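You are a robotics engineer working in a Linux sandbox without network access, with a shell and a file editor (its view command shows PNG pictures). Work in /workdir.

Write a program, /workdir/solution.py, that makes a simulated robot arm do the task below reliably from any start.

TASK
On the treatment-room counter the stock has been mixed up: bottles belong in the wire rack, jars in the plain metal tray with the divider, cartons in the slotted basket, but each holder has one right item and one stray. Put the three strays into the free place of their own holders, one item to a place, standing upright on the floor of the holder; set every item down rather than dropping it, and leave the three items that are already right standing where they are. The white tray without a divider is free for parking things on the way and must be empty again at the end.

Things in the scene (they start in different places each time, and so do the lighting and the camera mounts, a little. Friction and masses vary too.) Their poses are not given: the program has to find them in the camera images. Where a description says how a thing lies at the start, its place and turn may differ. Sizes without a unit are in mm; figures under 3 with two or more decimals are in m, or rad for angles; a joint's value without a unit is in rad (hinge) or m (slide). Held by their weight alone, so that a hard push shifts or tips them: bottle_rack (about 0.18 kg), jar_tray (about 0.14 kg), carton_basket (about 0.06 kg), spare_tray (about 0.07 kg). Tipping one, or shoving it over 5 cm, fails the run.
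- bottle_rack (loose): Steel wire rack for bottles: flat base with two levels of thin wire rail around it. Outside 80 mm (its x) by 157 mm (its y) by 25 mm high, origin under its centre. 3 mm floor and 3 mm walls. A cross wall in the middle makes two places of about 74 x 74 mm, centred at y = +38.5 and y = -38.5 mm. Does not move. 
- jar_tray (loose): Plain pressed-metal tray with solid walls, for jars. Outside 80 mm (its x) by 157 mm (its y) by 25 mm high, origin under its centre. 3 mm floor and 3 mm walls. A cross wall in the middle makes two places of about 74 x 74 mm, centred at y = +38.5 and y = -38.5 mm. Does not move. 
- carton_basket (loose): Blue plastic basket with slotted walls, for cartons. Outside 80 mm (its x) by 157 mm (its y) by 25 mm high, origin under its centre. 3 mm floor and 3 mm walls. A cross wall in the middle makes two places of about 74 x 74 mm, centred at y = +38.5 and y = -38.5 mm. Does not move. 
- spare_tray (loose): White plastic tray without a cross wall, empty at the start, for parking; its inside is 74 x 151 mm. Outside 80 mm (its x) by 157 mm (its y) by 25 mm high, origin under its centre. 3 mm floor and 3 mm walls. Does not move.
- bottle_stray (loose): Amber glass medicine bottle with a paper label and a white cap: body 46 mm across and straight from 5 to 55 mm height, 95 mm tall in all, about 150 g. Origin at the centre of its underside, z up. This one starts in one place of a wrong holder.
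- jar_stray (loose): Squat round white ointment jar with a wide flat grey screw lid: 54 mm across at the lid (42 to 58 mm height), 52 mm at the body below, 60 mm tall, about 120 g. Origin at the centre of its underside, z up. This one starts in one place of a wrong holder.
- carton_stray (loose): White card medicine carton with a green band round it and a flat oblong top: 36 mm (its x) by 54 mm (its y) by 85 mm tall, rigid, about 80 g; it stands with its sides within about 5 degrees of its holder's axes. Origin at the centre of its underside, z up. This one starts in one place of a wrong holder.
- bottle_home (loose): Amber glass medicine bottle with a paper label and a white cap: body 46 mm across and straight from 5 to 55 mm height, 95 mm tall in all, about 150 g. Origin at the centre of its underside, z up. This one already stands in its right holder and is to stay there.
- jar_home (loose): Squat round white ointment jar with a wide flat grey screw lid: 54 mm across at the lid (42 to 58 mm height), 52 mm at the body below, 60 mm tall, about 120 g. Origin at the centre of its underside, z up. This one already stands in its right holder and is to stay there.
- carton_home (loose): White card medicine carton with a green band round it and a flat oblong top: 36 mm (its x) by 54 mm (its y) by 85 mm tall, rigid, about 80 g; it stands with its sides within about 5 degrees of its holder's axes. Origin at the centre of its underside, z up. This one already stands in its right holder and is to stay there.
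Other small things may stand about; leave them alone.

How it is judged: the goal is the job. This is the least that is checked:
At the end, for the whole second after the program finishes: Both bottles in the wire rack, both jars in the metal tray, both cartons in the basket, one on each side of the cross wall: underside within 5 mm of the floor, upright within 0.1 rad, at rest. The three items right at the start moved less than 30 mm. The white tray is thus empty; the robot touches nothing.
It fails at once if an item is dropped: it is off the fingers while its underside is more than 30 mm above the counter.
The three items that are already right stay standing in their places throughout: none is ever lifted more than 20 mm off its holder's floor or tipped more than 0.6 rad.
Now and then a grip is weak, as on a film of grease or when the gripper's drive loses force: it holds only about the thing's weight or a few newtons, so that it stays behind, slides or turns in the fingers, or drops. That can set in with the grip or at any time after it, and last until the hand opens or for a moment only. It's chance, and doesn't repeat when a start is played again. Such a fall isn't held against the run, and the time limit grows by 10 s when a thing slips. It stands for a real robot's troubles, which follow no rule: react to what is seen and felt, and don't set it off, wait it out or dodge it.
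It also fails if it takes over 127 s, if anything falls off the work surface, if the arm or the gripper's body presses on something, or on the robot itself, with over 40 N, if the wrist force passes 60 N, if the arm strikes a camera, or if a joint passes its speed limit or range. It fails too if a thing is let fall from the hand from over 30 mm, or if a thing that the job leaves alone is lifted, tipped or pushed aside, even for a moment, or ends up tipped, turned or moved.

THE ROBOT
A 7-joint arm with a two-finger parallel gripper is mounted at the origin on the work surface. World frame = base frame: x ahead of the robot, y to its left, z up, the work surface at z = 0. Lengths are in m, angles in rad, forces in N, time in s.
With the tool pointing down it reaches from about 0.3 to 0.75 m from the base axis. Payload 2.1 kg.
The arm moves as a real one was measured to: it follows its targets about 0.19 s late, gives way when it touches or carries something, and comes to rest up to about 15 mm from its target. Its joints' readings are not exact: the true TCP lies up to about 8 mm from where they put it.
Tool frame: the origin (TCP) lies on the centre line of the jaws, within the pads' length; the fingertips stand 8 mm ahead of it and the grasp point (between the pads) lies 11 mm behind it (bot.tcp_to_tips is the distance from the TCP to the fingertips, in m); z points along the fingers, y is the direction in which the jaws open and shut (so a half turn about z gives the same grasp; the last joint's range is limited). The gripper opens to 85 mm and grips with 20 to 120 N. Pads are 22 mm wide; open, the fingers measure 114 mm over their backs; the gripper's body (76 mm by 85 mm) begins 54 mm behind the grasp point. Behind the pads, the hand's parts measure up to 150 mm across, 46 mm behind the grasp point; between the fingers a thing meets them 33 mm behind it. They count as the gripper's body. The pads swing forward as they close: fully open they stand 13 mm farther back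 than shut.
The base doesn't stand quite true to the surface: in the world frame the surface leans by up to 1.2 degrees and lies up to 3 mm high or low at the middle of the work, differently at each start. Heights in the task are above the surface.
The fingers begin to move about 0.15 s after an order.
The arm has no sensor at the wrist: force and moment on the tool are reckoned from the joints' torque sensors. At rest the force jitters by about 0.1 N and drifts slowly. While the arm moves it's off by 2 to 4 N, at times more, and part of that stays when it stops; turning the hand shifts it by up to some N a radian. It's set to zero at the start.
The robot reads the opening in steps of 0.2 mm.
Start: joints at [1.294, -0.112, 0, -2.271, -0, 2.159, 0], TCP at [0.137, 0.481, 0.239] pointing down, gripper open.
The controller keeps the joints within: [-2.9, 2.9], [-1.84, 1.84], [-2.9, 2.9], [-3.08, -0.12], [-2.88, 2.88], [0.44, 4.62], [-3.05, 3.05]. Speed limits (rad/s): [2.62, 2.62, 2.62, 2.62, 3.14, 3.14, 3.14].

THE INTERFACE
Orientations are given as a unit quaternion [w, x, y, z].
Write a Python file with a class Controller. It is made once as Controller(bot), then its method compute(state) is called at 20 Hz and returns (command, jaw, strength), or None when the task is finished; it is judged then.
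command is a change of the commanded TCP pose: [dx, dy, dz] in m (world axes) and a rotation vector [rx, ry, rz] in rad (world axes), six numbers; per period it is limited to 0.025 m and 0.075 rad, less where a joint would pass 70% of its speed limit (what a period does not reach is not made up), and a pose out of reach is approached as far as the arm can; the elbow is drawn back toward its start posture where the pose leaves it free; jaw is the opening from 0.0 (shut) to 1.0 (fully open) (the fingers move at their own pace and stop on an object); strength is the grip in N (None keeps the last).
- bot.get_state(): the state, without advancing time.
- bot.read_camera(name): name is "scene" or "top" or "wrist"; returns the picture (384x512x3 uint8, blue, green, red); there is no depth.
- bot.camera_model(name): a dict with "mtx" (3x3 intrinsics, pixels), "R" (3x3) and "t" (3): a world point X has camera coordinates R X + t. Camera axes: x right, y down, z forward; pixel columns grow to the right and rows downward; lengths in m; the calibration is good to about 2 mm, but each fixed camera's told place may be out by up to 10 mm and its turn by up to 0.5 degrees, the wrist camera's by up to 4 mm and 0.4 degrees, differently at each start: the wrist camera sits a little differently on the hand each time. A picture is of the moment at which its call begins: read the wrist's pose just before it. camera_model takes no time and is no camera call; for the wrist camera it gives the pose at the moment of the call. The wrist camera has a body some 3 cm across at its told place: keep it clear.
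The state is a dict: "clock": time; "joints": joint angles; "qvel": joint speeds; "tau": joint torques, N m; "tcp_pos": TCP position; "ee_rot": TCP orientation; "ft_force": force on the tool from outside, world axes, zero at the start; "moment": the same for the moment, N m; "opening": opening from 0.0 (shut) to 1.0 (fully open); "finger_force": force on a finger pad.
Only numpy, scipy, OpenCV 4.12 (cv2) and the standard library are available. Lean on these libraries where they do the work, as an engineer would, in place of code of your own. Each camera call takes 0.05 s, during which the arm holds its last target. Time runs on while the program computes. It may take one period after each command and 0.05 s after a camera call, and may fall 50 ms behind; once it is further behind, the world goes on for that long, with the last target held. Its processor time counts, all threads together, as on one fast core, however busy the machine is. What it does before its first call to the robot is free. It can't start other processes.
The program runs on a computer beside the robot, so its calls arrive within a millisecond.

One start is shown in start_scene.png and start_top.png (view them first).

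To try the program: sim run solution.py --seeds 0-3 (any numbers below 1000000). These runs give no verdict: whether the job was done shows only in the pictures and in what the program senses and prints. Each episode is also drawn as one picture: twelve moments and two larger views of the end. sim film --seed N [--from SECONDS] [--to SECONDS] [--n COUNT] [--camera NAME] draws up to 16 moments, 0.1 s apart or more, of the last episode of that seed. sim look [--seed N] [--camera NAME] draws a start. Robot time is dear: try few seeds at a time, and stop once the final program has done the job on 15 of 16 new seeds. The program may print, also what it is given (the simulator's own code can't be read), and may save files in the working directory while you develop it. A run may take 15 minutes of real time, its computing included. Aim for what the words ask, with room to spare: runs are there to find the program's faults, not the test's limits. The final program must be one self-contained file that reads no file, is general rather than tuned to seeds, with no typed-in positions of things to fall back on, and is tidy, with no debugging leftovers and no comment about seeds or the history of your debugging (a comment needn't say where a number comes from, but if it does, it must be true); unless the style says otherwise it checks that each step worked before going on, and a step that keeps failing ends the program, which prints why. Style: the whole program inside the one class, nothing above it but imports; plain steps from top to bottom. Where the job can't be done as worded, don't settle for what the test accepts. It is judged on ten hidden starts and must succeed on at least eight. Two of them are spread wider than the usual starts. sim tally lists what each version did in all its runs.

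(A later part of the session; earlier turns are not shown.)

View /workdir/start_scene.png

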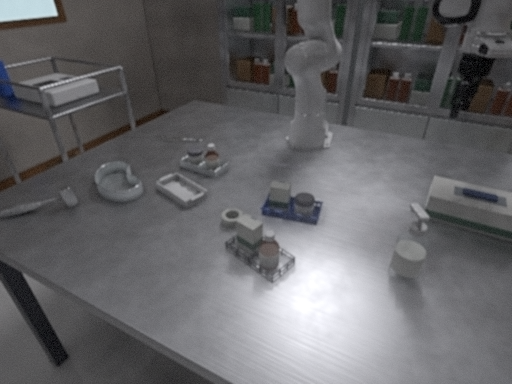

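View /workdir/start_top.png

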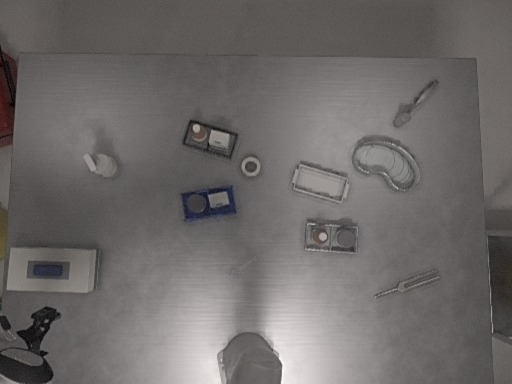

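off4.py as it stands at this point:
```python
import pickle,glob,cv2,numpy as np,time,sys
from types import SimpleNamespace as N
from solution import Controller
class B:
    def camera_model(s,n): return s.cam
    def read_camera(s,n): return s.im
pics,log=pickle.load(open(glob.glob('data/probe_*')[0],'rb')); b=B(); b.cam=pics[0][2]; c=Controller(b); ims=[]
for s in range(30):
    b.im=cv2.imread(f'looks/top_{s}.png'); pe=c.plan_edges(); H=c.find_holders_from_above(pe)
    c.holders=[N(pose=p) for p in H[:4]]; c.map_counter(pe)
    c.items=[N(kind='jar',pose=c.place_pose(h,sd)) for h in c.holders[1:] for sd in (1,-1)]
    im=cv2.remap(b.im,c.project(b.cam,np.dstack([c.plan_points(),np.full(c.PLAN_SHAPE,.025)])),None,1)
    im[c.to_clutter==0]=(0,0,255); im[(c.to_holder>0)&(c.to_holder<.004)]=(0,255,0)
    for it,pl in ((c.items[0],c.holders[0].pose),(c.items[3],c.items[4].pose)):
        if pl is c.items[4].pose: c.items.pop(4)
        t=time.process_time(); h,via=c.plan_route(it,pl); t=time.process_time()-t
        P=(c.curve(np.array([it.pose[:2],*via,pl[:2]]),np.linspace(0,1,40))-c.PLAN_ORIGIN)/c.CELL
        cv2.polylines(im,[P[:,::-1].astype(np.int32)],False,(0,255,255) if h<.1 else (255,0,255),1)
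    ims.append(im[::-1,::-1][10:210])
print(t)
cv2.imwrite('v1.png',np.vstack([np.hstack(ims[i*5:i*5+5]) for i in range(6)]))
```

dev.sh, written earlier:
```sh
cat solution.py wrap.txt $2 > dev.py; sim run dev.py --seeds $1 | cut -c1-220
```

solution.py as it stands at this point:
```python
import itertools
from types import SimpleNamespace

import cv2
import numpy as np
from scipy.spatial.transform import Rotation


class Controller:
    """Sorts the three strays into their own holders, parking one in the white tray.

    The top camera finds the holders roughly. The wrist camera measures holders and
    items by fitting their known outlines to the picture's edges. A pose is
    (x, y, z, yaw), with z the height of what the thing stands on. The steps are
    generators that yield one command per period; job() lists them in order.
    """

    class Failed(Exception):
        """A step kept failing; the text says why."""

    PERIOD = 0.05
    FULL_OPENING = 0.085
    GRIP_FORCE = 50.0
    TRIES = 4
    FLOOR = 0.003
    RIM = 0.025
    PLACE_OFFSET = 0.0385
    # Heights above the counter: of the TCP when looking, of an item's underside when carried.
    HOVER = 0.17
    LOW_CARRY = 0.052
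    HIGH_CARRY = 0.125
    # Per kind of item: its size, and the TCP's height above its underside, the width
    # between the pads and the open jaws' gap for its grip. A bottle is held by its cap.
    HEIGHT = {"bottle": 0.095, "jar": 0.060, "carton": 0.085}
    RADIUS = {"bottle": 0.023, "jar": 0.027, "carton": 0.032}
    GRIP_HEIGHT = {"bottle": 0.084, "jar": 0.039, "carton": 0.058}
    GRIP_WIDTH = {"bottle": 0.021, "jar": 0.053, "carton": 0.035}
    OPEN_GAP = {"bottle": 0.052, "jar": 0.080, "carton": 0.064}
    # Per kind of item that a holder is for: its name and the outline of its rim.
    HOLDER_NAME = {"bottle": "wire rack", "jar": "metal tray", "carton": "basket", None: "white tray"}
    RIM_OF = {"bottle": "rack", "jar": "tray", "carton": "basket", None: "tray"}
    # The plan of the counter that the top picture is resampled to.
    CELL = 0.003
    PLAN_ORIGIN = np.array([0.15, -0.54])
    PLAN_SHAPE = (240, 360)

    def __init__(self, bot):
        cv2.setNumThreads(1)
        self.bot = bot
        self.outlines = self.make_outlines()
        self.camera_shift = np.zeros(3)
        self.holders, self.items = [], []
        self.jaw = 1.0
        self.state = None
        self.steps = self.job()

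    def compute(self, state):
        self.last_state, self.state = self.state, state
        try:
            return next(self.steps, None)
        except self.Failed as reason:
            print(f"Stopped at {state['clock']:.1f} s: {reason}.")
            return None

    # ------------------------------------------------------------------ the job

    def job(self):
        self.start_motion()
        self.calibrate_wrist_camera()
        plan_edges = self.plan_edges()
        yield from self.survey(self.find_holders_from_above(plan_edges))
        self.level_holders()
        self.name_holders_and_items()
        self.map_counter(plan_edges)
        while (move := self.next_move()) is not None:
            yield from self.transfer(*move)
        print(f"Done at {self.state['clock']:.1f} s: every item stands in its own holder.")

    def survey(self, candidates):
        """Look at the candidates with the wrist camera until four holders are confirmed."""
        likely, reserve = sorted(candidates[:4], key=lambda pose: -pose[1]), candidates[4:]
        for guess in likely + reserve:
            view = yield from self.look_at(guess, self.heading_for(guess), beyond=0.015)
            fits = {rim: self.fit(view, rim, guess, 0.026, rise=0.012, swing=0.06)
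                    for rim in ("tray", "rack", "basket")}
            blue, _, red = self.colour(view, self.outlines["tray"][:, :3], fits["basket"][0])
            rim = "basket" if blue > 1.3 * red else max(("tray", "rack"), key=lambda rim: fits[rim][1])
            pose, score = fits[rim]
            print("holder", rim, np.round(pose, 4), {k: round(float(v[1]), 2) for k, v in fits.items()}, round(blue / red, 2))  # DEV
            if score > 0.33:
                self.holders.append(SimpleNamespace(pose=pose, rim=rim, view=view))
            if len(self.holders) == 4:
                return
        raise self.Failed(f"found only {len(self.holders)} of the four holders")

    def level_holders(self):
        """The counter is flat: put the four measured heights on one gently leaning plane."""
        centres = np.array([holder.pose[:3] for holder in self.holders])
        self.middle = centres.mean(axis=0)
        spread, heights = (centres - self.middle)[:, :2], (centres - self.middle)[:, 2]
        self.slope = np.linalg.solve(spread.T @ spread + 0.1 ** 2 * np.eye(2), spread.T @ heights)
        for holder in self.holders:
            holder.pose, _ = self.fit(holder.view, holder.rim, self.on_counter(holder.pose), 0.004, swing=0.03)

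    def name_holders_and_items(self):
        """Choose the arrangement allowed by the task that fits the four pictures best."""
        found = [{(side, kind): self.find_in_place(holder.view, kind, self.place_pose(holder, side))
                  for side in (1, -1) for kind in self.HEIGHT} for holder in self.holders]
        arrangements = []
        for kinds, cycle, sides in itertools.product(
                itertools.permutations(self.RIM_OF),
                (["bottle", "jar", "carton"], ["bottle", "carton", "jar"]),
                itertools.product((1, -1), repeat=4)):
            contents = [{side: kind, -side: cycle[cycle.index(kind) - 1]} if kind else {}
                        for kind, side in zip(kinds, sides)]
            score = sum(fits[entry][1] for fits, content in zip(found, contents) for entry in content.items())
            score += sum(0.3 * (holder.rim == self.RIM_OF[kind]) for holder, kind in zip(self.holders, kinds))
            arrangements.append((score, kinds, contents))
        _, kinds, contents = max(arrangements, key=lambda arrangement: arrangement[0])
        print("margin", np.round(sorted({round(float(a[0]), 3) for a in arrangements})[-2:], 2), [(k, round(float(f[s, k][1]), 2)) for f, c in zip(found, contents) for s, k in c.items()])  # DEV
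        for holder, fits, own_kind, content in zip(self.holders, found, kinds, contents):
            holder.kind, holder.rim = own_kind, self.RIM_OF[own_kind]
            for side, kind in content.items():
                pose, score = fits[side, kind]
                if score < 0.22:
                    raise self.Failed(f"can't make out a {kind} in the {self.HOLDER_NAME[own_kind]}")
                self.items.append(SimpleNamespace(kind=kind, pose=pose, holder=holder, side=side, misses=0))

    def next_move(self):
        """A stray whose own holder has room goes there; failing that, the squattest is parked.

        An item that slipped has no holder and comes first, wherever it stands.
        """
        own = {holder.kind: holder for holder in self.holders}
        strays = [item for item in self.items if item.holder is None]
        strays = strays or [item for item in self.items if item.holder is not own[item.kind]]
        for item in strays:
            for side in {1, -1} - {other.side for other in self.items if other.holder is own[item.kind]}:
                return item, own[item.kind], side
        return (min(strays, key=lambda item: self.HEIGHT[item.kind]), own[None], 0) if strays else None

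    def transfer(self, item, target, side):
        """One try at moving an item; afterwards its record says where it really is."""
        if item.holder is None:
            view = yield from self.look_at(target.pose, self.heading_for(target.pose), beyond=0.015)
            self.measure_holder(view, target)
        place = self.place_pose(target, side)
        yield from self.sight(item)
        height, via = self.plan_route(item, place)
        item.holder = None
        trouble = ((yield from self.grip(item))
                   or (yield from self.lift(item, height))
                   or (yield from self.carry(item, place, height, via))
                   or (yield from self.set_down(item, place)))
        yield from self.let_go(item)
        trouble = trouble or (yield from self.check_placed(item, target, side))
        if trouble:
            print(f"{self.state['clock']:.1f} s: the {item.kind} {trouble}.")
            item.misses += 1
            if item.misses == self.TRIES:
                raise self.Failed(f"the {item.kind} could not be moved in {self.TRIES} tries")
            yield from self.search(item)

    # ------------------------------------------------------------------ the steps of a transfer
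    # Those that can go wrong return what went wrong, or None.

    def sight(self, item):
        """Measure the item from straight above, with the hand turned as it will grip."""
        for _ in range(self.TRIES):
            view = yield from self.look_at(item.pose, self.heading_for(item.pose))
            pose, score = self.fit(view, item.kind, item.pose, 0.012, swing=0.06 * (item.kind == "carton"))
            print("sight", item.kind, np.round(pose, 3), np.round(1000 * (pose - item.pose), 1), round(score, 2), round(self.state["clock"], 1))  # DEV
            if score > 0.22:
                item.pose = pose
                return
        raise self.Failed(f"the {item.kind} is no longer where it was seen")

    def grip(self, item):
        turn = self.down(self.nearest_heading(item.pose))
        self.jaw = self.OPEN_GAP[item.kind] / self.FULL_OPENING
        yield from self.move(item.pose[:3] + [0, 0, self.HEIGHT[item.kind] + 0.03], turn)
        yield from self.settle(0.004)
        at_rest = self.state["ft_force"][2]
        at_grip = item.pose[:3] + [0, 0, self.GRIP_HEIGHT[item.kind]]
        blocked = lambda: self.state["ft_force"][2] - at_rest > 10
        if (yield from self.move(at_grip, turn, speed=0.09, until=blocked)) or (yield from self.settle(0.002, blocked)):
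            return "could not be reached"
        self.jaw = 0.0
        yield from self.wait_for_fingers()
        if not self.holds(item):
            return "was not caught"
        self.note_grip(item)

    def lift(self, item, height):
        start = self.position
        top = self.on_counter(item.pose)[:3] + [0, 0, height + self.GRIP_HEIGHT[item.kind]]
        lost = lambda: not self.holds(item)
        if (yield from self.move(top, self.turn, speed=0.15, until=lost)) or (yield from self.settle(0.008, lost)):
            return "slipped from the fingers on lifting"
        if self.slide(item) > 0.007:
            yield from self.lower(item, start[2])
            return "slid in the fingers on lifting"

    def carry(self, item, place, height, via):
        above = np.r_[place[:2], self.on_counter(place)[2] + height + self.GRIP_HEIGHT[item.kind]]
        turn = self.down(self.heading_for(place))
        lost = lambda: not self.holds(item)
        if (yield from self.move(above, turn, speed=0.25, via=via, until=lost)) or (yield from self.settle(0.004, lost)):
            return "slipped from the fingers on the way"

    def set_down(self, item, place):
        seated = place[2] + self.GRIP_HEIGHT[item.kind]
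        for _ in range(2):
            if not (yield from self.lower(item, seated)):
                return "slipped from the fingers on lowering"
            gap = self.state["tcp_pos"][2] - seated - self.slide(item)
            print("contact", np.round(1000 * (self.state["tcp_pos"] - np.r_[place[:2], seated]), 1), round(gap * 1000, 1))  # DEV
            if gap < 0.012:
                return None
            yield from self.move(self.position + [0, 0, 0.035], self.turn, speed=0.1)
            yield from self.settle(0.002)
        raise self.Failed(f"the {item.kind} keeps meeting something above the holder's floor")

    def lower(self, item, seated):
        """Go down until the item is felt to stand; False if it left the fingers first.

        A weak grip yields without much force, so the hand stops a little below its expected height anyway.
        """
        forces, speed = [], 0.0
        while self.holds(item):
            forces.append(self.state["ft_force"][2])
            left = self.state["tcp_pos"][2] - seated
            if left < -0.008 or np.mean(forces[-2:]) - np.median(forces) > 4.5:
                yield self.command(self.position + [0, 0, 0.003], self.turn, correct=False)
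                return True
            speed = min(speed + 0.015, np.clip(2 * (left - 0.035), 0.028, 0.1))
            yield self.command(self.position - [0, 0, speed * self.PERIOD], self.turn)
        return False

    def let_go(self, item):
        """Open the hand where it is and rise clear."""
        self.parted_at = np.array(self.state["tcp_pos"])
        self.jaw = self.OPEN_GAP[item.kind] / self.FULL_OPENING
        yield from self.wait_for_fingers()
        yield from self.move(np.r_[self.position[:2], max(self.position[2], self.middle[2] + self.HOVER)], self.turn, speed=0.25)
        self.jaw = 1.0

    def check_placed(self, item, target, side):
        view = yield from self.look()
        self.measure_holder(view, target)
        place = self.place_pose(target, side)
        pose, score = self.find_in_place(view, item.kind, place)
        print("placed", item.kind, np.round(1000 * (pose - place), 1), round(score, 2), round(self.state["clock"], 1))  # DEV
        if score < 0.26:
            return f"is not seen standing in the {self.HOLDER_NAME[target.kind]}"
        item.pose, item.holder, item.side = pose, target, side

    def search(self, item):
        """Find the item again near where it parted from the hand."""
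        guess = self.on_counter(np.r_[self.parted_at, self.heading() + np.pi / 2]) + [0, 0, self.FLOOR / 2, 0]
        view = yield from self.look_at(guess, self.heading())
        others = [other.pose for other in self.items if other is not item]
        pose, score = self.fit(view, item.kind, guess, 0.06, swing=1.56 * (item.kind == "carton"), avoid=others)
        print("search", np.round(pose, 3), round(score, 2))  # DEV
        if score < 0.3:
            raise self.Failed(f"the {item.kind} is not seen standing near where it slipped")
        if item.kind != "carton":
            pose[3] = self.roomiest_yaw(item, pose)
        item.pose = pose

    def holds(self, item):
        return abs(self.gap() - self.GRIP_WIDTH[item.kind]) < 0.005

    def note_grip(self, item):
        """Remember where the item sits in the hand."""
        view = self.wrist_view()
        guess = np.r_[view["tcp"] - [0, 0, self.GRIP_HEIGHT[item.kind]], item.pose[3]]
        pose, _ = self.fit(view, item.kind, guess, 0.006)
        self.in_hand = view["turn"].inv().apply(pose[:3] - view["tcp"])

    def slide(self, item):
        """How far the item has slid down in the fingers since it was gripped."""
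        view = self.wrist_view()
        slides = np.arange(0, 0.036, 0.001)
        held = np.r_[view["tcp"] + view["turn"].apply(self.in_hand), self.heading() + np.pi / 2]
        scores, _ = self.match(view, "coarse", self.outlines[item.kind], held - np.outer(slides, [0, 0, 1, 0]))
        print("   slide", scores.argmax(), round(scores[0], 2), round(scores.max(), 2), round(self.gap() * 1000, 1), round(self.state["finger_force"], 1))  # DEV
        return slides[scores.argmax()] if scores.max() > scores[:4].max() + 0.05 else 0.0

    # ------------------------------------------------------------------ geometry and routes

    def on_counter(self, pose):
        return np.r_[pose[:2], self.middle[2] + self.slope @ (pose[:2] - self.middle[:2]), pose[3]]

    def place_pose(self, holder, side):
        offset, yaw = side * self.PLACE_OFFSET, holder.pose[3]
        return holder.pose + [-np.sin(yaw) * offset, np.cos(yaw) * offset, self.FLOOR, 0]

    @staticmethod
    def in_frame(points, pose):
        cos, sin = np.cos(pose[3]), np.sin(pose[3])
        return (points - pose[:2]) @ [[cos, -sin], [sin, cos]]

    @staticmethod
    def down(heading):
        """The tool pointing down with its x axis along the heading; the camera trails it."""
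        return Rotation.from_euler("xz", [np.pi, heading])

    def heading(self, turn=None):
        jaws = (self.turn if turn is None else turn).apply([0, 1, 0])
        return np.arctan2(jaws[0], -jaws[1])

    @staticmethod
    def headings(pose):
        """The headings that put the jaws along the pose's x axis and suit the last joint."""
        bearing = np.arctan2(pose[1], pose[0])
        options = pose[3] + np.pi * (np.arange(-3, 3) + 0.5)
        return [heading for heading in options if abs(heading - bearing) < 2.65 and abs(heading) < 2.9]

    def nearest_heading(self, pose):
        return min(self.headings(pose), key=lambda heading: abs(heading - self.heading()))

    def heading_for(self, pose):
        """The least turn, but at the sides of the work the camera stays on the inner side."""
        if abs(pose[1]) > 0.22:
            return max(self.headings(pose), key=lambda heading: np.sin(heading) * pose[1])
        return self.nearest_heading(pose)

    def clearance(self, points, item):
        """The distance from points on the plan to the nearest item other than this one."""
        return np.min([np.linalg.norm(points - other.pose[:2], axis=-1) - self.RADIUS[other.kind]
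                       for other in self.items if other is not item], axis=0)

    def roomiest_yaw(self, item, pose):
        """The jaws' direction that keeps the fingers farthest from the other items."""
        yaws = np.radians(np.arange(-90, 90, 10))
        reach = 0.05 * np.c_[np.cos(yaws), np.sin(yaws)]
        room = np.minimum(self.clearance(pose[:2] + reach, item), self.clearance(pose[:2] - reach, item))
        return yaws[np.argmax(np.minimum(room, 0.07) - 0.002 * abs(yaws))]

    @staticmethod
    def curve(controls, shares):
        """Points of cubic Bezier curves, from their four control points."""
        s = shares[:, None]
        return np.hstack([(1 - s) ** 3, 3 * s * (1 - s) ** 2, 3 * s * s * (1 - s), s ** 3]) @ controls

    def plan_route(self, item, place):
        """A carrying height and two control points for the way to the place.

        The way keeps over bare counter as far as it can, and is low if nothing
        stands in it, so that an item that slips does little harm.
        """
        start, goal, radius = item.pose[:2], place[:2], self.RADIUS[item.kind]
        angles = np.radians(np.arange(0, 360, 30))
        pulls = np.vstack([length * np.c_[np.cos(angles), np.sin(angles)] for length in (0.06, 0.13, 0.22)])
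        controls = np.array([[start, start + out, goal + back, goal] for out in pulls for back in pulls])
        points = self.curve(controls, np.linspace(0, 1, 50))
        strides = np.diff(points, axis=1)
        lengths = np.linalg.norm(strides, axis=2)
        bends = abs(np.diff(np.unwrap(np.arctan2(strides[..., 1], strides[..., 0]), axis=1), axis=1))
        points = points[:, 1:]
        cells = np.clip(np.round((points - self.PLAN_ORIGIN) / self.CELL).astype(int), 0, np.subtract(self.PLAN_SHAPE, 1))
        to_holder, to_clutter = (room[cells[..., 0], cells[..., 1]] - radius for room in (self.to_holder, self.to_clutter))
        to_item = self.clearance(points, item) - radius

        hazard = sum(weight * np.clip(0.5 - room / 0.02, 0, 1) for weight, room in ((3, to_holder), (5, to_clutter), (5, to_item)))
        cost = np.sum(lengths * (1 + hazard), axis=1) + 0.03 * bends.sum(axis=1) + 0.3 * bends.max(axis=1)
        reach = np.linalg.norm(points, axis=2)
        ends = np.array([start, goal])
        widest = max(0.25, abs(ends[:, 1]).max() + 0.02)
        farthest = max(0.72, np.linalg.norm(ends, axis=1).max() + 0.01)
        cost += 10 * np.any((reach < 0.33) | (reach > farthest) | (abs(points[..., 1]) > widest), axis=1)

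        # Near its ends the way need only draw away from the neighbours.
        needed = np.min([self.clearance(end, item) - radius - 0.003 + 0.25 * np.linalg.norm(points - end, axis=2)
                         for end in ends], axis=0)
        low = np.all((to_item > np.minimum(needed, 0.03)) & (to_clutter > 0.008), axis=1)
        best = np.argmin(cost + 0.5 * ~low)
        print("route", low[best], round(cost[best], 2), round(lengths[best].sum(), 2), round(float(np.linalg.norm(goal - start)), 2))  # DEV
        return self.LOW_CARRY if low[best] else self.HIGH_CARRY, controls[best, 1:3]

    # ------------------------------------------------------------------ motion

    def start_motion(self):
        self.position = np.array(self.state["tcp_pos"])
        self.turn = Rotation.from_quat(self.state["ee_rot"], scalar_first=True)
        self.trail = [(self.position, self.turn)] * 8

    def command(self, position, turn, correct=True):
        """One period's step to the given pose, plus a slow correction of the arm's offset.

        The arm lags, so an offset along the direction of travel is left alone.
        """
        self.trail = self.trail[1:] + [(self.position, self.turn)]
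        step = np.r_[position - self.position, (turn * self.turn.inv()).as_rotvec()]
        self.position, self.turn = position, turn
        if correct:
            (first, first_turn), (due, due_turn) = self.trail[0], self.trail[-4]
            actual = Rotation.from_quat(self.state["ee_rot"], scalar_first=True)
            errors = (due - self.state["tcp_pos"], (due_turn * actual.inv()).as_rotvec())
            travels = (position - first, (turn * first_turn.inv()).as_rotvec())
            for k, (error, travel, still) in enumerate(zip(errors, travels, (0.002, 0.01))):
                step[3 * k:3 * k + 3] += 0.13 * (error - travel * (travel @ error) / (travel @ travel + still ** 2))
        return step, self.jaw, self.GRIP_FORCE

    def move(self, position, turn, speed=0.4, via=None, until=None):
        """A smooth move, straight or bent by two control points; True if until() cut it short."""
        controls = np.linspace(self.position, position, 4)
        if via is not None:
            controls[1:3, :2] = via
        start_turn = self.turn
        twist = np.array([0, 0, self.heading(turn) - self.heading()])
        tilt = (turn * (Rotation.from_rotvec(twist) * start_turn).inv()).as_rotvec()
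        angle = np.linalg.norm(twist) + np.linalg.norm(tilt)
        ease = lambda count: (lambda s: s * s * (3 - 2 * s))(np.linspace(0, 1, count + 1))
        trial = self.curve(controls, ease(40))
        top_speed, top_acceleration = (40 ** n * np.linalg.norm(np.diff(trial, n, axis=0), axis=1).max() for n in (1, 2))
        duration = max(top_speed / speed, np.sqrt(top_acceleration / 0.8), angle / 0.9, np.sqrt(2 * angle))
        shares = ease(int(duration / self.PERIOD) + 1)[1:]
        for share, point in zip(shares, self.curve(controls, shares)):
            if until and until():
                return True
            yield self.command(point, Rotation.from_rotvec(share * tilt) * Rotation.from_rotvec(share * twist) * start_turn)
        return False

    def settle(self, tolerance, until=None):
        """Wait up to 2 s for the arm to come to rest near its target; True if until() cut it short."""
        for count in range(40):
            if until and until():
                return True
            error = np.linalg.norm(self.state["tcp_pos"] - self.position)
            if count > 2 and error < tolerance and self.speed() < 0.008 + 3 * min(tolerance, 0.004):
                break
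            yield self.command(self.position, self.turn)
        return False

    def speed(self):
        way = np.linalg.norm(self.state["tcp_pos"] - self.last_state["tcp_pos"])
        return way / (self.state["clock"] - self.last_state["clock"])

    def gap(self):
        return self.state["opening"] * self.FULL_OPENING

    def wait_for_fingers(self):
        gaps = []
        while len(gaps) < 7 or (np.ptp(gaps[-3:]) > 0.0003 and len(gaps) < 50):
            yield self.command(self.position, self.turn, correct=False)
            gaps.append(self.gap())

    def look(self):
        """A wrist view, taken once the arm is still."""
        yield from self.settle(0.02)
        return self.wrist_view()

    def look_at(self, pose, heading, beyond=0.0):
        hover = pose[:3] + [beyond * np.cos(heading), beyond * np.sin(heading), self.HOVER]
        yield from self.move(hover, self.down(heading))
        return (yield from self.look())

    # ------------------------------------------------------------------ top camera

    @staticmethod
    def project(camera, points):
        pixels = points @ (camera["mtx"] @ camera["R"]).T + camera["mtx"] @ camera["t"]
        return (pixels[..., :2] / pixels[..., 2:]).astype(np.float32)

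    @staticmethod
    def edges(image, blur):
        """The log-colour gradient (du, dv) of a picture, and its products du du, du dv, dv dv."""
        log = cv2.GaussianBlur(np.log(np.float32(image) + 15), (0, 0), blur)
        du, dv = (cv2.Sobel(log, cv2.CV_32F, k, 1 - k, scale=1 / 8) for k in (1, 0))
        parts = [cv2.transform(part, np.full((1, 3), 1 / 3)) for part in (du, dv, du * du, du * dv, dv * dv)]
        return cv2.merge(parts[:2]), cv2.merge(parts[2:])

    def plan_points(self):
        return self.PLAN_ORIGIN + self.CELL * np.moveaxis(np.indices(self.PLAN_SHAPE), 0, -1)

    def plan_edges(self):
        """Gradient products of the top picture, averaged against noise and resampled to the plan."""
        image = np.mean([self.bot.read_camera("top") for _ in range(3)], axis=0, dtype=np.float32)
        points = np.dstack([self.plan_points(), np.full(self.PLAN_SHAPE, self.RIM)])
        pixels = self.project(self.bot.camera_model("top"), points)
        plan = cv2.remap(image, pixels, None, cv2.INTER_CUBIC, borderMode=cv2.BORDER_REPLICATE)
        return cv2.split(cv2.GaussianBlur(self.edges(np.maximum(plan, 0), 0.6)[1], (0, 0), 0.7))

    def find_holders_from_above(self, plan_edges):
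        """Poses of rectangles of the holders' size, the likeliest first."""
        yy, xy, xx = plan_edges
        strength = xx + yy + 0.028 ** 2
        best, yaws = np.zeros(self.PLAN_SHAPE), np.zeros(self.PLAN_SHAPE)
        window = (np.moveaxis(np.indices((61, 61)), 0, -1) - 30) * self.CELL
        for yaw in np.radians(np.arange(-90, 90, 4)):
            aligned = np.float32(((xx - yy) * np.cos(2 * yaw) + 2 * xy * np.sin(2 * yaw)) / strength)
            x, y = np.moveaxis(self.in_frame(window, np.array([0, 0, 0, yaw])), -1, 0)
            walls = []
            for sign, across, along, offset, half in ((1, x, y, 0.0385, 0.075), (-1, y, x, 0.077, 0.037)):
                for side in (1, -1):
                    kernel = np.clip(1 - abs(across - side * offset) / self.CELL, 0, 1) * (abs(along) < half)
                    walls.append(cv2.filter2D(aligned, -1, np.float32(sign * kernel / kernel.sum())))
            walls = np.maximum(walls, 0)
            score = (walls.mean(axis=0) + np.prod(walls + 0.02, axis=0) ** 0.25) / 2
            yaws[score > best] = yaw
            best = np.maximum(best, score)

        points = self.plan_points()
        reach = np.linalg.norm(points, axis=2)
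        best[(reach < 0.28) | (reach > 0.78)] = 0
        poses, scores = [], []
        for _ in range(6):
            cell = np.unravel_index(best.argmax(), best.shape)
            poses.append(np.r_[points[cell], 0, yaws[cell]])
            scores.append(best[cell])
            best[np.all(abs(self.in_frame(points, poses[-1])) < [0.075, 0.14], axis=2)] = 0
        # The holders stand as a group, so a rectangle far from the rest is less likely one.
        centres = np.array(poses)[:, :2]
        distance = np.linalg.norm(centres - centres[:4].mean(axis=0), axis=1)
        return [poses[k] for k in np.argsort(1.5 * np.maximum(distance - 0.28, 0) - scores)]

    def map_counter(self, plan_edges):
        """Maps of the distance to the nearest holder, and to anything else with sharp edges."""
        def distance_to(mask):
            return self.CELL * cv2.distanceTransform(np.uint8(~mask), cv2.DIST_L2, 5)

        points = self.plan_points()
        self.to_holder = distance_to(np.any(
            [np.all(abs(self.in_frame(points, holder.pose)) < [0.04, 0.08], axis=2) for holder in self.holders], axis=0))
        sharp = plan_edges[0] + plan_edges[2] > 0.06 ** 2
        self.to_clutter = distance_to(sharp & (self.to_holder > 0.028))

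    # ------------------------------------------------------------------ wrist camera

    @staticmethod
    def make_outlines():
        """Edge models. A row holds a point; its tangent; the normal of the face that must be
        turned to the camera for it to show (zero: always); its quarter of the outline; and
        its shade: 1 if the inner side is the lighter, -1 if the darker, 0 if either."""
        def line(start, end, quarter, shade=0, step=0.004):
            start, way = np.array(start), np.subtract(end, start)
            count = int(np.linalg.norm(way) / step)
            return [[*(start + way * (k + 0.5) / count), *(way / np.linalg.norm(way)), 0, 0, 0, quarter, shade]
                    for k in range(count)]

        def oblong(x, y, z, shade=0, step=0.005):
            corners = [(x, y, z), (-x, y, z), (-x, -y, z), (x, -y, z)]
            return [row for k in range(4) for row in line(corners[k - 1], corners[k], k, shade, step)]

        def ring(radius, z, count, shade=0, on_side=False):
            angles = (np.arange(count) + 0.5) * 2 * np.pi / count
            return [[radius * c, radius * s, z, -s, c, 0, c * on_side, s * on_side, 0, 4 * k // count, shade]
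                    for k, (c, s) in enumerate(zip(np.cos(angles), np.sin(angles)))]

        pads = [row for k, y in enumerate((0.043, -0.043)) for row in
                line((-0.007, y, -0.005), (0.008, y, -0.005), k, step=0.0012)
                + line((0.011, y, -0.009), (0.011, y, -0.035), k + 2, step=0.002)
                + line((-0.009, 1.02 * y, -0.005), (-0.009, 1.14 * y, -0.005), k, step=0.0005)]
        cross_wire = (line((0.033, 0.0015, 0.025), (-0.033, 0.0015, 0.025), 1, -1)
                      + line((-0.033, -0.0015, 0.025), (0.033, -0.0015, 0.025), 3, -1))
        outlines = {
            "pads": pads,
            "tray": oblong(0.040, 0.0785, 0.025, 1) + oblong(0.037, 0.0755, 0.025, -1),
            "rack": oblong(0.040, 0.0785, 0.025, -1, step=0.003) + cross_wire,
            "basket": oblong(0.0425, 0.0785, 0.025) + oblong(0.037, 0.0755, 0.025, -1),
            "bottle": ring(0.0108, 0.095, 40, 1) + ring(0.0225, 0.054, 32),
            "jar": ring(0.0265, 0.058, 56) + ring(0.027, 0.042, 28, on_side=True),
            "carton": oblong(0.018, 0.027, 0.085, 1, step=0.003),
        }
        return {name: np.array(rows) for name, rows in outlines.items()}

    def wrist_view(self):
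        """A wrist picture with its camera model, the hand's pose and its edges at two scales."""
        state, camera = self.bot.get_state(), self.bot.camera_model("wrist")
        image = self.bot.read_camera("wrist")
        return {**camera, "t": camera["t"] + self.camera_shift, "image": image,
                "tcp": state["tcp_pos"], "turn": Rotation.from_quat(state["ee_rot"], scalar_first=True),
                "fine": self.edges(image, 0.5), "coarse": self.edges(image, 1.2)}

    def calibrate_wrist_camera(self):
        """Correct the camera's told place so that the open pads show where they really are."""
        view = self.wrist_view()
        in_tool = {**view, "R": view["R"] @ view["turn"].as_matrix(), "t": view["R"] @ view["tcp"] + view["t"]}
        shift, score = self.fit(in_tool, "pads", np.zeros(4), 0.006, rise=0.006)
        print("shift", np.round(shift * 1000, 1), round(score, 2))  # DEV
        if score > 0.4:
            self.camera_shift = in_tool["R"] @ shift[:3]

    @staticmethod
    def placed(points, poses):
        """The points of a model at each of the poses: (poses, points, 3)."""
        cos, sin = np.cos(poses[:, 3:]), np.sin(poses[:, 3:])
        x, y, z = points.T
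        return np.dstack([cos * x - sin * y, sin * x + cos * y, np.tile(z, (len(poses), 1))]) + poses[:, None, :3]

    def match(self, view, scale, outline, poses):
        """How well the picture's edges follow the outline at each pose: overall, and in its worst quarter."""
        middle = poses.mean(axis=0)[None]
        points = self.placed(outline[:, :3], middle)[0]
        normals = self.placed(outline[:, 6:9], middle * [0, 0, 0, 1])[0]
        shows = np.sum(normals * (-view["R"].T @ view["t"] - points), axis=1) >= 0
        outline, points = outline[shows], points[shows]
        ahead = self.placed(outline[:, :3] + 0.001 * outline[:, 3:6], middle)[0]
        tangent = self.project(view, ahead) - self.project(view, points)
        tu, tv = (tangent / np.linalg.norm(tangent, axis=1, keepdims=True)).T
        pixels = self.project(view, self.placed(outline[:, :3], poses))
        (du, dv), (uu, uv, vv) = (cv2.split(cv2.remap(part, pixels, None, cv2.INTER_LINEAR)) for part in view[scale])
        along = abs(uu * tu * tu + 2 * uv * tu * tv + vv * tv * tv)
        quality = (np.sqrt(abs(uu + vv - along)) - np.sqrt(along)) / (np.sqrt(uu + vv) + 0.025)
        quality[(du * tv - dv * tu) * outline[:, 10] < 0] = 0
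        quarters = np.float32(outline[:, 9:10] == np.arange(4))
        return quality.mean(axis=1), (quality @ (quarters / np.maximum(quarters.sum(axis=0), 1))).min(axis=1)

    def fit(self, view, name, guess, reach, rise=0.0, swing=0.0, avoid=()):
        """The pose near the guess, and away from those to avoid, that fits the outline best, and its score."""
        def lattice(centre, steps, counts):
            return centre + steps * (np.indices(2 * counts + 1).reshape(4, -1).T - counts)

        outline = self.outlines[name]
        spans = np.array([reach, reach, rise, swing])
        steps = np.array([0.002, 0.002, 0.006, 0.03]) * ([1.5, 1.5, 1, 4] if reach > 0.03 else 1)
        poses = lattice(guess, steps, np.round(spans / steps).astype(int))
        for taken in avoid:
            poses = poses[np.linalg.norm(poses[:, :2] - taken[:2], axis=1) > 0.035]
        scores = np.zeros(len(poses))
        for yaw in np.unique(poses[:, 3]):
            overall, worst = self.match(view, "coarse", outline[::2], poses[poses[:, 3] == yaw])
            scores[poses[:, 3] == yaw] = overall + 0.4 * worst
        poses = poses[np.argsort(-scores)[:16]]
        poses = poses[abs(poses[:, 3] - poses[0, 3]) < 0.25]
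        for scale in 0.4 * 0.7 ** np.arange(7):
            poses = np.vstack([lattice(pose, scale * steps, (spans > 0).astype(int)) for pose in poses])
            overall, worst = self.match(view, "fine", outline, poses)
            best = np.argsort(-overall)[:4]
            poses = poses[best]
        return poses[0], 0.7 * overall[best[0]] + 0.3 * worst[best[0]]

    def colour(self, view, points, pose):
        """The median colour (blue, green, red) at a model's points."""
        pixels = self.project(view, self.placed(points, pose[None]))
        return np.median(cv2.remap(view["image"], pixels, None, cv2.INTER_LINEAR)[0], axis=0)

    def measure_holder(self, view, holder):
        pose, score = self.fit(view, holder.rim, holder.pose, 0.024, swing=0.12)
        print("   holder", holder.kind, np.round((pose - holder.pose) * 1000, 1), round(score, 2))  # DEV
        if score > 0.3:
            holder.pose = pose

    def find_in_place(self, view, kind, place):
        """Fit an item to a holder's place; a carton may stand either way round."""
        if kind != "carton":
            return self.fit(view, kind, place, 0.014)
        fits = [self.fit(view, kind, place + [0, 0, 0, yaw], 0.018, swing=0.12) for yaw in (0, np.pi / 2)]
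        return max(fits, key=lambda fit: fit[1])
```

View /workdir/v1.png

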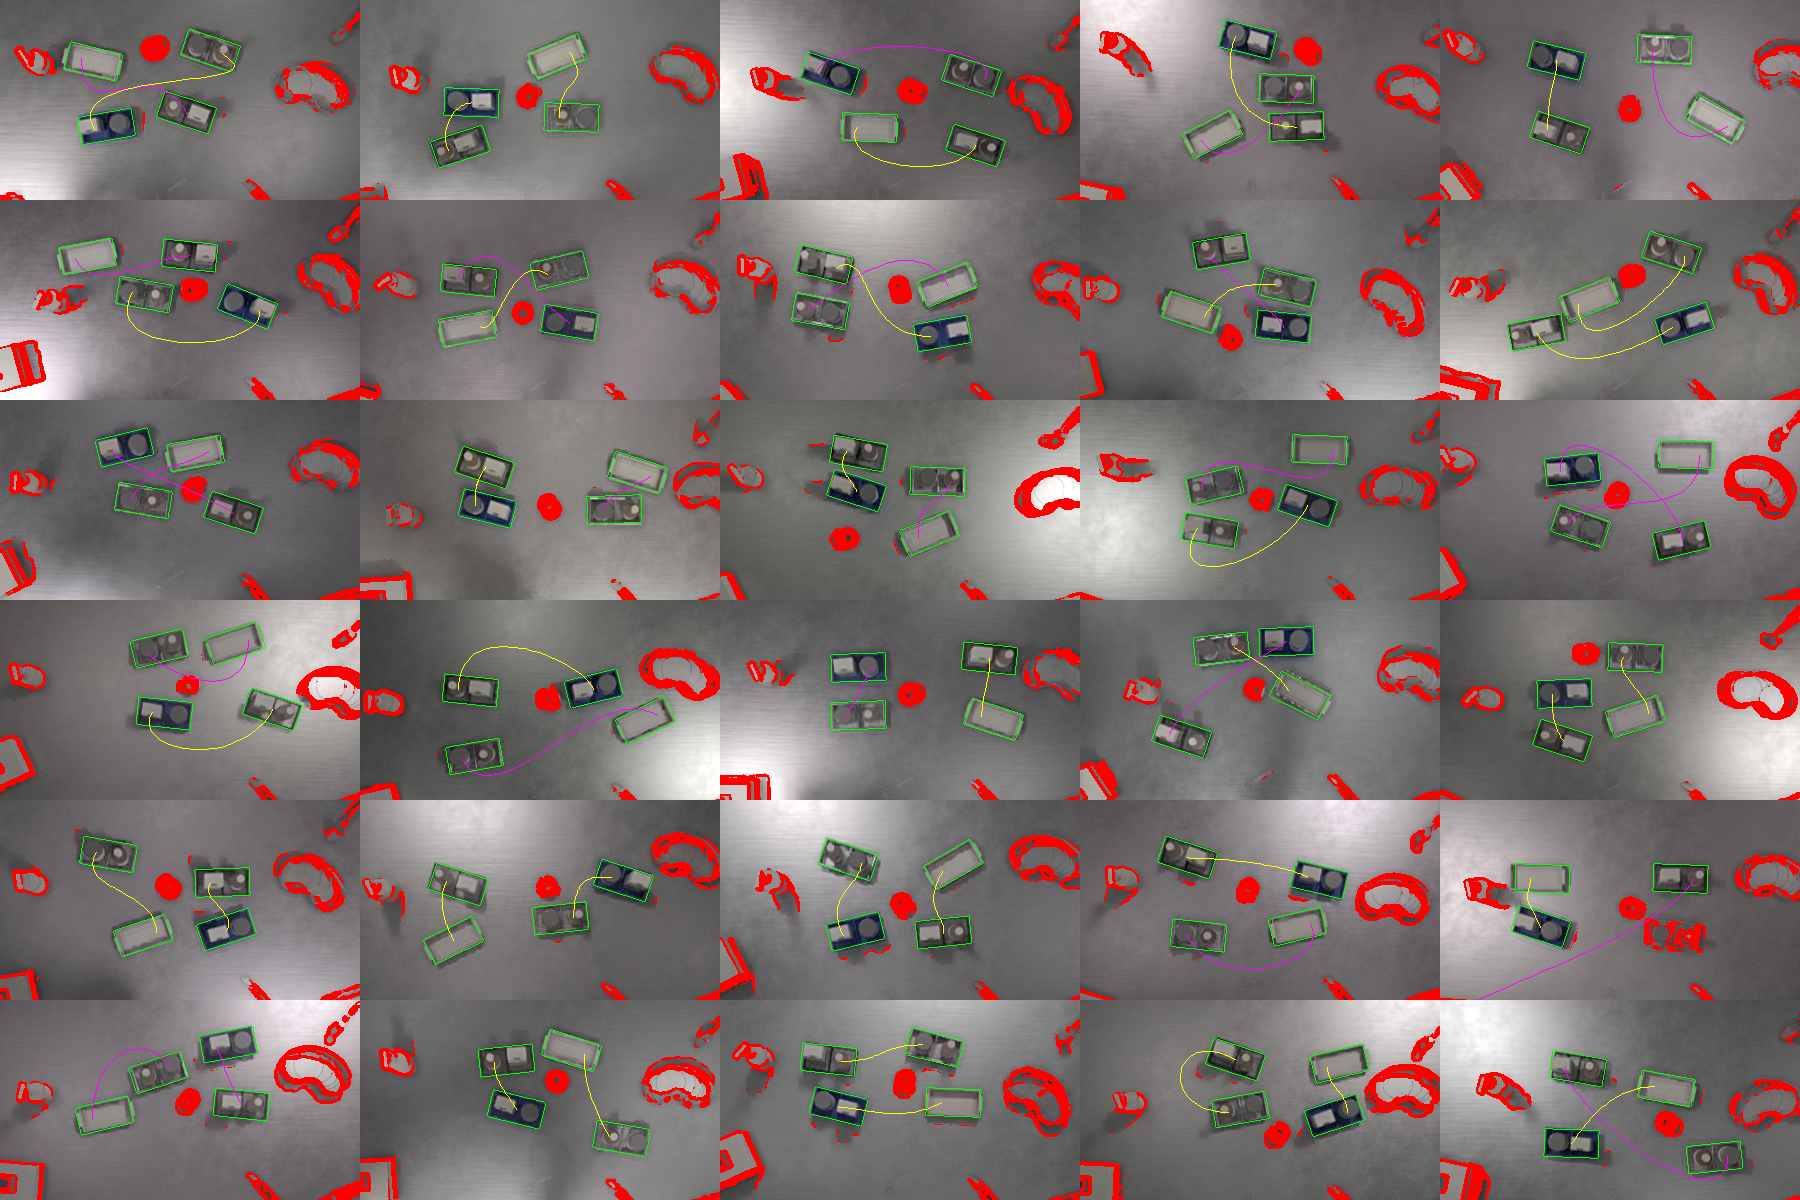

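```bash
cd /workdir; cat > ed.py <<'E'
s=open('solution.py').read()
def between(a,b,new):
    global s
    i=s.index(a); j=s.index(b,i) if b else len(s); s=s[:i]+new+s[j:]
def rep(a,b):
    global s
    assert s.count(a)==1,(a,s.count(a)); s=s.replace(a,b)
def save(): open('solution.py','w').write(s)
E
python3 - <<'E'
from ed import *
between("        # The holders stand as a group","    def map_counter",'''
        # The holders stand as a group, so four rectangles far apart are less likely to be they.
        def merit(group):
            width = max(np.linalg.norm(poses[a][:2] - poses[b][:2]) for a in group for b in group)
            return sum(scores[k] for k in group) - 1.5 * max(width - 0.56, 0)

        group = max(itertools.combinations(range(6), 4), key=merit)
        return [poses[k] for k in sorted(range(6), key=lambda k: k not in group)]

''')
rep('''        sharp = plan_edges[0] + plan_edges[2] > 0.06 ** 2
        self.to_clutter = distance_to(sharp & (self.to_holder > 0.028))''','''        sharp = (plan_edges[0] + plan_edges[2] > 0.06 ** 2) & (self.to_holder > 0.028)
        self.to_clutter = distance_to(cv2.morphologyEx(np.uint8(sharp), cv2.MORPH_OPEN, np.ones((3, 3))) > 0)''')
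rep("if score > 0.33:","if score > 0.38:")
save()
E
OMP_NUM_THREADS=1 python3 off4.py | cut -d' ' -f2 | sort | uniq -c; bash dev.sh 24,2,3,5
```

```text
      1 0.019481202999998004
     19 False
     41 True
seed 24: ran (73.38 s, 3.08 s of it while the program computed)
  peaks (forces smoothed over 0.04 s; joint_speed as a share of its limit): {'wrist_N': 17.91, 'joint_speed': 0.36}
  printed:
    shift [-1.5  4.   2.8  0. ] 0.78
    holder tray [0.6075 0.2808 0.0104 0.0529] {'tray': 0.61, 'rack': 0.49, 'basket': 0.57} 0.97
    holder basket [ 0.457   0.26    0.0122 -0.2743] {'tray': 0.35, 'rack': 0.48, 'basket': 0.54} 1.81
    holder tray [ 0.4456 -0.1414  0.0026 -0.0417] {'tray': 0.72, 'rack': 0.65, 'basket': 0.67} 1.02
    holder rack [ 0.6168 -0.1649  0.0031  0.0217] {'tray': 0.31, 'rack': 0.66, 'basket': 0.42} 1.01
    margin [3.91 4.42] [('carton', 0.38), ('jar', 0.64), ('jar', 0.47), ('bottle', 0.63), ('bottle', 0.69), ('carton', 0.41)]
    sight jar [ 0.442  0.223  0.014 -0.277] [-2.4 -3.6  0.   0. ] 0.55 12.8
    route True 0.72 0.19 0.18
       slide 0 0.45 0.45 51.7 52.3
       slide 0 0.43 0.43 51.7 52.9
    contact [1.9 0.8 4.1] 4.1
       holder None [ 0.8 -1.2  0.  -2.9] 0.59
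    placed jar [3.6 8.  0.  0. ] 0.59 23.5
    sight carton [ 0.602 -0.134  0.006  1.634] [-11.9  -1.3   0.   32.8] 0.33 25.8
    route True 0.9 0.41 0.39
    28.8 s: the carton could not be reached.
    search [ 0.613 -0.124  0.005  0.053] 0.69
       holder carton [ 0.3  0.   0.  10.5] 0.56
    sight carton [ 0.612 -0.123  0.005  0.053] [-1.2  0.5  0.   0. ] 0.26 33.7
    route True 0.86 0.4 0.38
       slide 2 0.43 0.46 35.1 49.8
       slide 7 0.36 0.37 35.1 50.3
    contact [ 1.2  1.  -4.8] -4.8
       holder carton [-0.4 -1.2  0.  -2.9] 0.55
    placed carton [ 3.5 -0.9  0.  -6.5] 0.8 44.4
    sight bottle [ 0.437 -0.183  0.006 -0.044] [-2.2 -1.9  0.   0. ] 0.61 46.7
    route True 0.68 0.19 0.19
       slide 1 0.34 0.35 20.1 48.9
       slide 0 0.31 0.31 20.1 49.5
    contact [ 1.2 -0.6  4.6] 4.6
       holder bottle [  0.9  -0.6   0.  -14.6] 0.84
    placed bottle [-0.6  0.6  0.   0. ] 0.63 56.5
    sight jar [0.611 0.286 0.014 0.052] [-1.  -1.5  0.   0. ] 0.56 58.7
    route True 1.66 0.61 0.5
       slide 1 0.53 0.53 51.9 52.4
       slide 1 0.46 0.48 51.9 53.0
    contact [ 1.1 -0.9 -1.8] -1.8
       holder jar [-2.6 -2.2  0.   4.1] 0.57
    placed jar [ 4.5 -2.1  0.   0. ] 0.45 72.0
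    Done at 72.0 s: every item stands in its own holder.
    data/r_224588.pkl
seed 2: ran (66.58 s, 2.93 s of it while the program computed)
  peaks (forces smoothed over 0.04 s; joint_speed as a share of its limit): {'wrist_N': 9.35, 'joint_speed': 0.41}
  printed:
    shift [4.6 0.6 1.2 0. ] 0.8
    holder basket [ 0.6167  0.209   0.0088 -0.3001] {'tray': 0.36, 'rack': 0.48, 'basket': 0.52} 1.85
    holder tray [0.4524 0.0891 0.0027 0.001 ] {'tray': 0.65, 'rack': 0.52, 'basket': 0.66} 0.98
    holder tray [ 0.6218 -0.2281  0.0034 -0.2377] {'tray': 0.65, 'rack': 0.59, 'basket': 0.61} 1.0
    holder rack [ 0.4052 -0.2436 -0.0031 -0.2722] {'tray': 0.37, 'rack': 0.52, 'basket': 0.45} 1.01
    margin [3.74 4.11] [('carton', 0.35), ('jar', 0.65), ('jar', 0.48), ('bottle', 0.32), ('bottle', 0.51), ('carton', 0.61)]
    sight jar [ 0.605  0.178  0.011 -0.304] [1.7 1.3 0.  0. ] 0.54 15.2
    route True 0.67 0.18 0.18
       slide 0 0.44 0.44 51.7 52.5
       slide 0 0.4 0.4 51.7 52.7
    contact [ 1.5 -0.3  4.2] 4.2
       holder None [ 1.5 -0.6  0.   1.4] 0.73
    placed jar [2.6 1.1 0.  0. ] 0.51 24.9
    sight carton [ 0.415 -0.207  0.001 -0.21 ] [ 1.4 -0.5  0.  -4.7] 0.63 27.0
    route False 1.18 0.43 0.42
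       slide 0 0.63 0.63 35.1 49.8
       slide 0 0.68 0.68 35.1 50.3
    contact [ 0.6  0.2 -3. ] -3.0
       holder carton [2.4 3.2 0.  9. ] 0.43
    placed carton [-0.1 -1.8  0.  -6.1] 0.69 39.7
    sight bottle [ 0.631 -0.188  0.006 -0.24 ] [2.4 2.6 0.  0. ] 0.58 41.9
    route True 0.66 0.22 0.22
       slide 0 0.36 0.36 20.3 49.2
       slide 1 0.39 0.41 20.3 49.5
    contact [-0.2 -1.4  3.7] 3.7
       holder bottle [ 1.4 -0.1  0.  -1.4] 0.62
    placed bottle [-0.9 -4.   0.   0. ] 0.56 51.8
    sight jar [0.457 0.089 0.006 0.001] [ 0.6 -0.2  0.   0. ] 0.54 53.8
    route True 0.88 0.42 0.33
       slide 0 0.32 0.32 51.7 52.3
       slide 0 0.35 0.35 51.7 52.4
    contact [ 1.  -0.3  0.5] 0.5
       holder jar [2.9 1.2 0.  0. ] 0.54
    placed jar [ 1.  -0.2  0.   0. ] 0.54 65.2
    Done at 65.2 s: every item stands in its own holder.
    data/r_224584.pkl
seed 3: ran (67.52 s, 3.02 s of it while the program computed)
  peaks (forces smoothed over 0.04 s; joint_speed as a share of its limit): {'wrist_N': 9.5, 'joint_speed': 0.43}
  printed:
    shift [ 1.   0.8 -0.7  0. ] 0.75
    holder tray [ 0.4168  0.1712 -0.0012  0.5457] {'tray': 0.67, 'rack': 0.47, 'basket': 0.6} 0.95
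    holder basket [ 0.7025  0.0676  0.0079 -0.2222] {'tray': 0.45, 'rack': 0.53, 'basket': 0.67} 1.78
    holder tray [ 0.5612 -0.0542  0.003   0.0288] {'tray': 0.68, 'rack': 0.61, 'basket': 0.69} 0.99
    holder rack [ 0.4448 -0.091  -0.0007  0.0808] {'tray': 0.42, 'rack': 0.7, 'basket': 0.49} 0.99
    margin [4.51 5.06] [('carton', 0.86), ('jar', 0.54), ('jar', 0.48), ('bottle', 0.6), ('bottle', 0.49), ('carton', 0.88)]
    sight jar [ 0.713  0.1    0.01  -0.223] [ 0.6 -0.2  0.   0. ] 0.57 12.4
    route True 0.77 0.31 0.3
       slide 0 0.55 0.55 51.9 52.4
       slide 1 0.3 0.32 51.9 53.0
    contact [1.2 0.2 0.9] 0.9
       holder None [ 0.1 -0.6  0.   3.3] 0.63
    placed jar [3.  2.3 0.  0. ] 0.51 24.8
    sight carton [ 0.442 -0.131  0.003  0.097] [-1.4 -0.8  0.   3.6] 0.78 26.9
    route False 1.42 0.51 0.36
       slide 1 0.4 0.44 35.1 49.8
       slide 1 0.39 0.42 35.1 50.3
    contact [-0.  -0.2  3.2] 3.2
       holder carton [  4.   -0.2   0.  -30. ] 0.5
    placed carton [-4.3  1.   0.  28.7] 0.39 40.2
    sight bottle [ 0.555 -0.089  0.006  0.03 ] [-1.5 -1.6  0.   0. ] 0.53 41.8
    route True 0.49 0.12 0.11
       slide 0 0.25 0.25 20.3 48.5
       slide 0 0.32 0.32 20.3 49.1
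    contact [ 1.3 -1.4 -1.4] -1.4
       holder bottle [-2.2 -2.1  0.   2. ] 0.63
    placed bottle [ 3.3 -0.7  0.   0. ] 0.58 52.2
    sight jar [0.419 0.172 0.002 0.545] [-1.  -0.9  0.   0. ] 0.56 54.3
    route False 1.11 0.31 0.3
       slide 18 0.25 0.26 51.9 52.4
       slide 0 0.38 0.38 51.9 53.2
    contact [-0.2  0.9  0.4] 0.4
       holder jar [-1.4 -1.3  0.   0. ] 0.56
    placed jar [2.6 2.5 0.  0. ] 0.44 66.1
    Done at 66.1 s: every item stands in its own holder.
    data/r_224584.pkl
seed 5: ran (65.15 s, 2.9 s of it while the program computed)
  peaks (forces smoothed over 0.04 s; joint_speed as a share of its limit): {'wrist_N': 8.55, 'joint_speed': 0.37}
  printed:
    shift [-1.3  0.   3.1  0. ] 0.78
    holder tray [0.6665 0.2784 0.0076 0.2147] {'tray': 0.64, 'rack': 0.52, 'basket': 0.62} 0.96
    holder tray [ 0.5479  0.1068  0.0064 -0.1688] {'tray': 0.6, 'rack': 0.57, 'basket': 0.57} 1.0
    holder rack [ 0.6675 -0.0382  0.0026 -0.1437] {'tray': 0.4, 'rack': 0.66, 'basket': 0.56} 0.99
    holder basket [ 0.5145 -0.2085  0.0038 -0.3057] {'tray': 0.35, 'rack': 0.43, 'basket': 0.49} 1.77
    margin [4.37 4.88] [('jar', 0.45), ('bottle', 0.64), ('bottle', 0.62), ('carton', 0.7), ('carton', 0.79), ('jar', 0.47)]
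    sight jar [ 0.524 -0.17   0.006 -0.306] [ 0.4 -2.   0.   0. ] 0.53 11.7
    route False 1.22 0.61 0.47
       slide 4 0.3 0.33 51.7 52.3
       slide 3 0.37 0.39 51.7 52.9
    contact [-0.1 -0.1  7.3] 7.3
       holder None [0.4 0.  0.  2.3] 0.65
    placed jar [0.5 4.1 0.  0. ] 0.56 25.5
    sight carton [ 0.662 -0.082  0.007 -0.094] [ -1.5  -1.4   0.  -20.1] 0.62 27.4
    route True 0.66 0.16 0.16
       slide 2 0.3 0.31 35.1 49.7
       slide 2 0.41 0.45 35.1 50.4
    contact [ 0.5 -0.6 -1. ] -1.0
       holder carton [ 0.8 -0.5  0.  -8.4] 0.43
    placed carton [ 0.4 -0.7  0.  27.3] 0.66 37.3
    sight bottle [ 0.541  0.066  0.009 -0.169] [-0.8 -1.7  0.   0. ] 0.63 38.9
    route False 0.81 0.19 0.19
       slide 3 0.25 0.26 20.1 48.9
       slide 5 0.11 0.39 19.9 50.7
    contact [0.9 0.4 5.1] 0.1
       holder bottle [-0.8 -1.   0.   0. ] 0.58
    placed bottle [1.8 4.  0.  0. ] 0.63 50.4
    sight jar [0.667 0.282 0.01  0.218] [-0.1 -0.1  0.   0. ] 0.54 52.5
    route True 0.94 0.3 0.25
       slide 1 0.51 0.51 51.9 52.4
       slide 0 0.46 0.46 51.9 52.8
    contact [ 2.  -0.2 -2.2] -2.2
       holder jar [-1.4 -2.2  0.  -2.9] 0.5
    placed jar [3.8 0.7 0.  0. ] 0.35 63.8
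    Done at 63.8 s: every item stands in its own holder.
    data/r_224586.pkl
seed 2 drawn, picture: /workdir/pics/film_10_2.png
seed 3 drawn, picture: /workdir/pics/film_10_3.png
seed 5 drawn, picture: /workdir/pics/film_10_5.png
seed 24 drawn, picture: /workdir/pics/film_10_24.png
4 run
```

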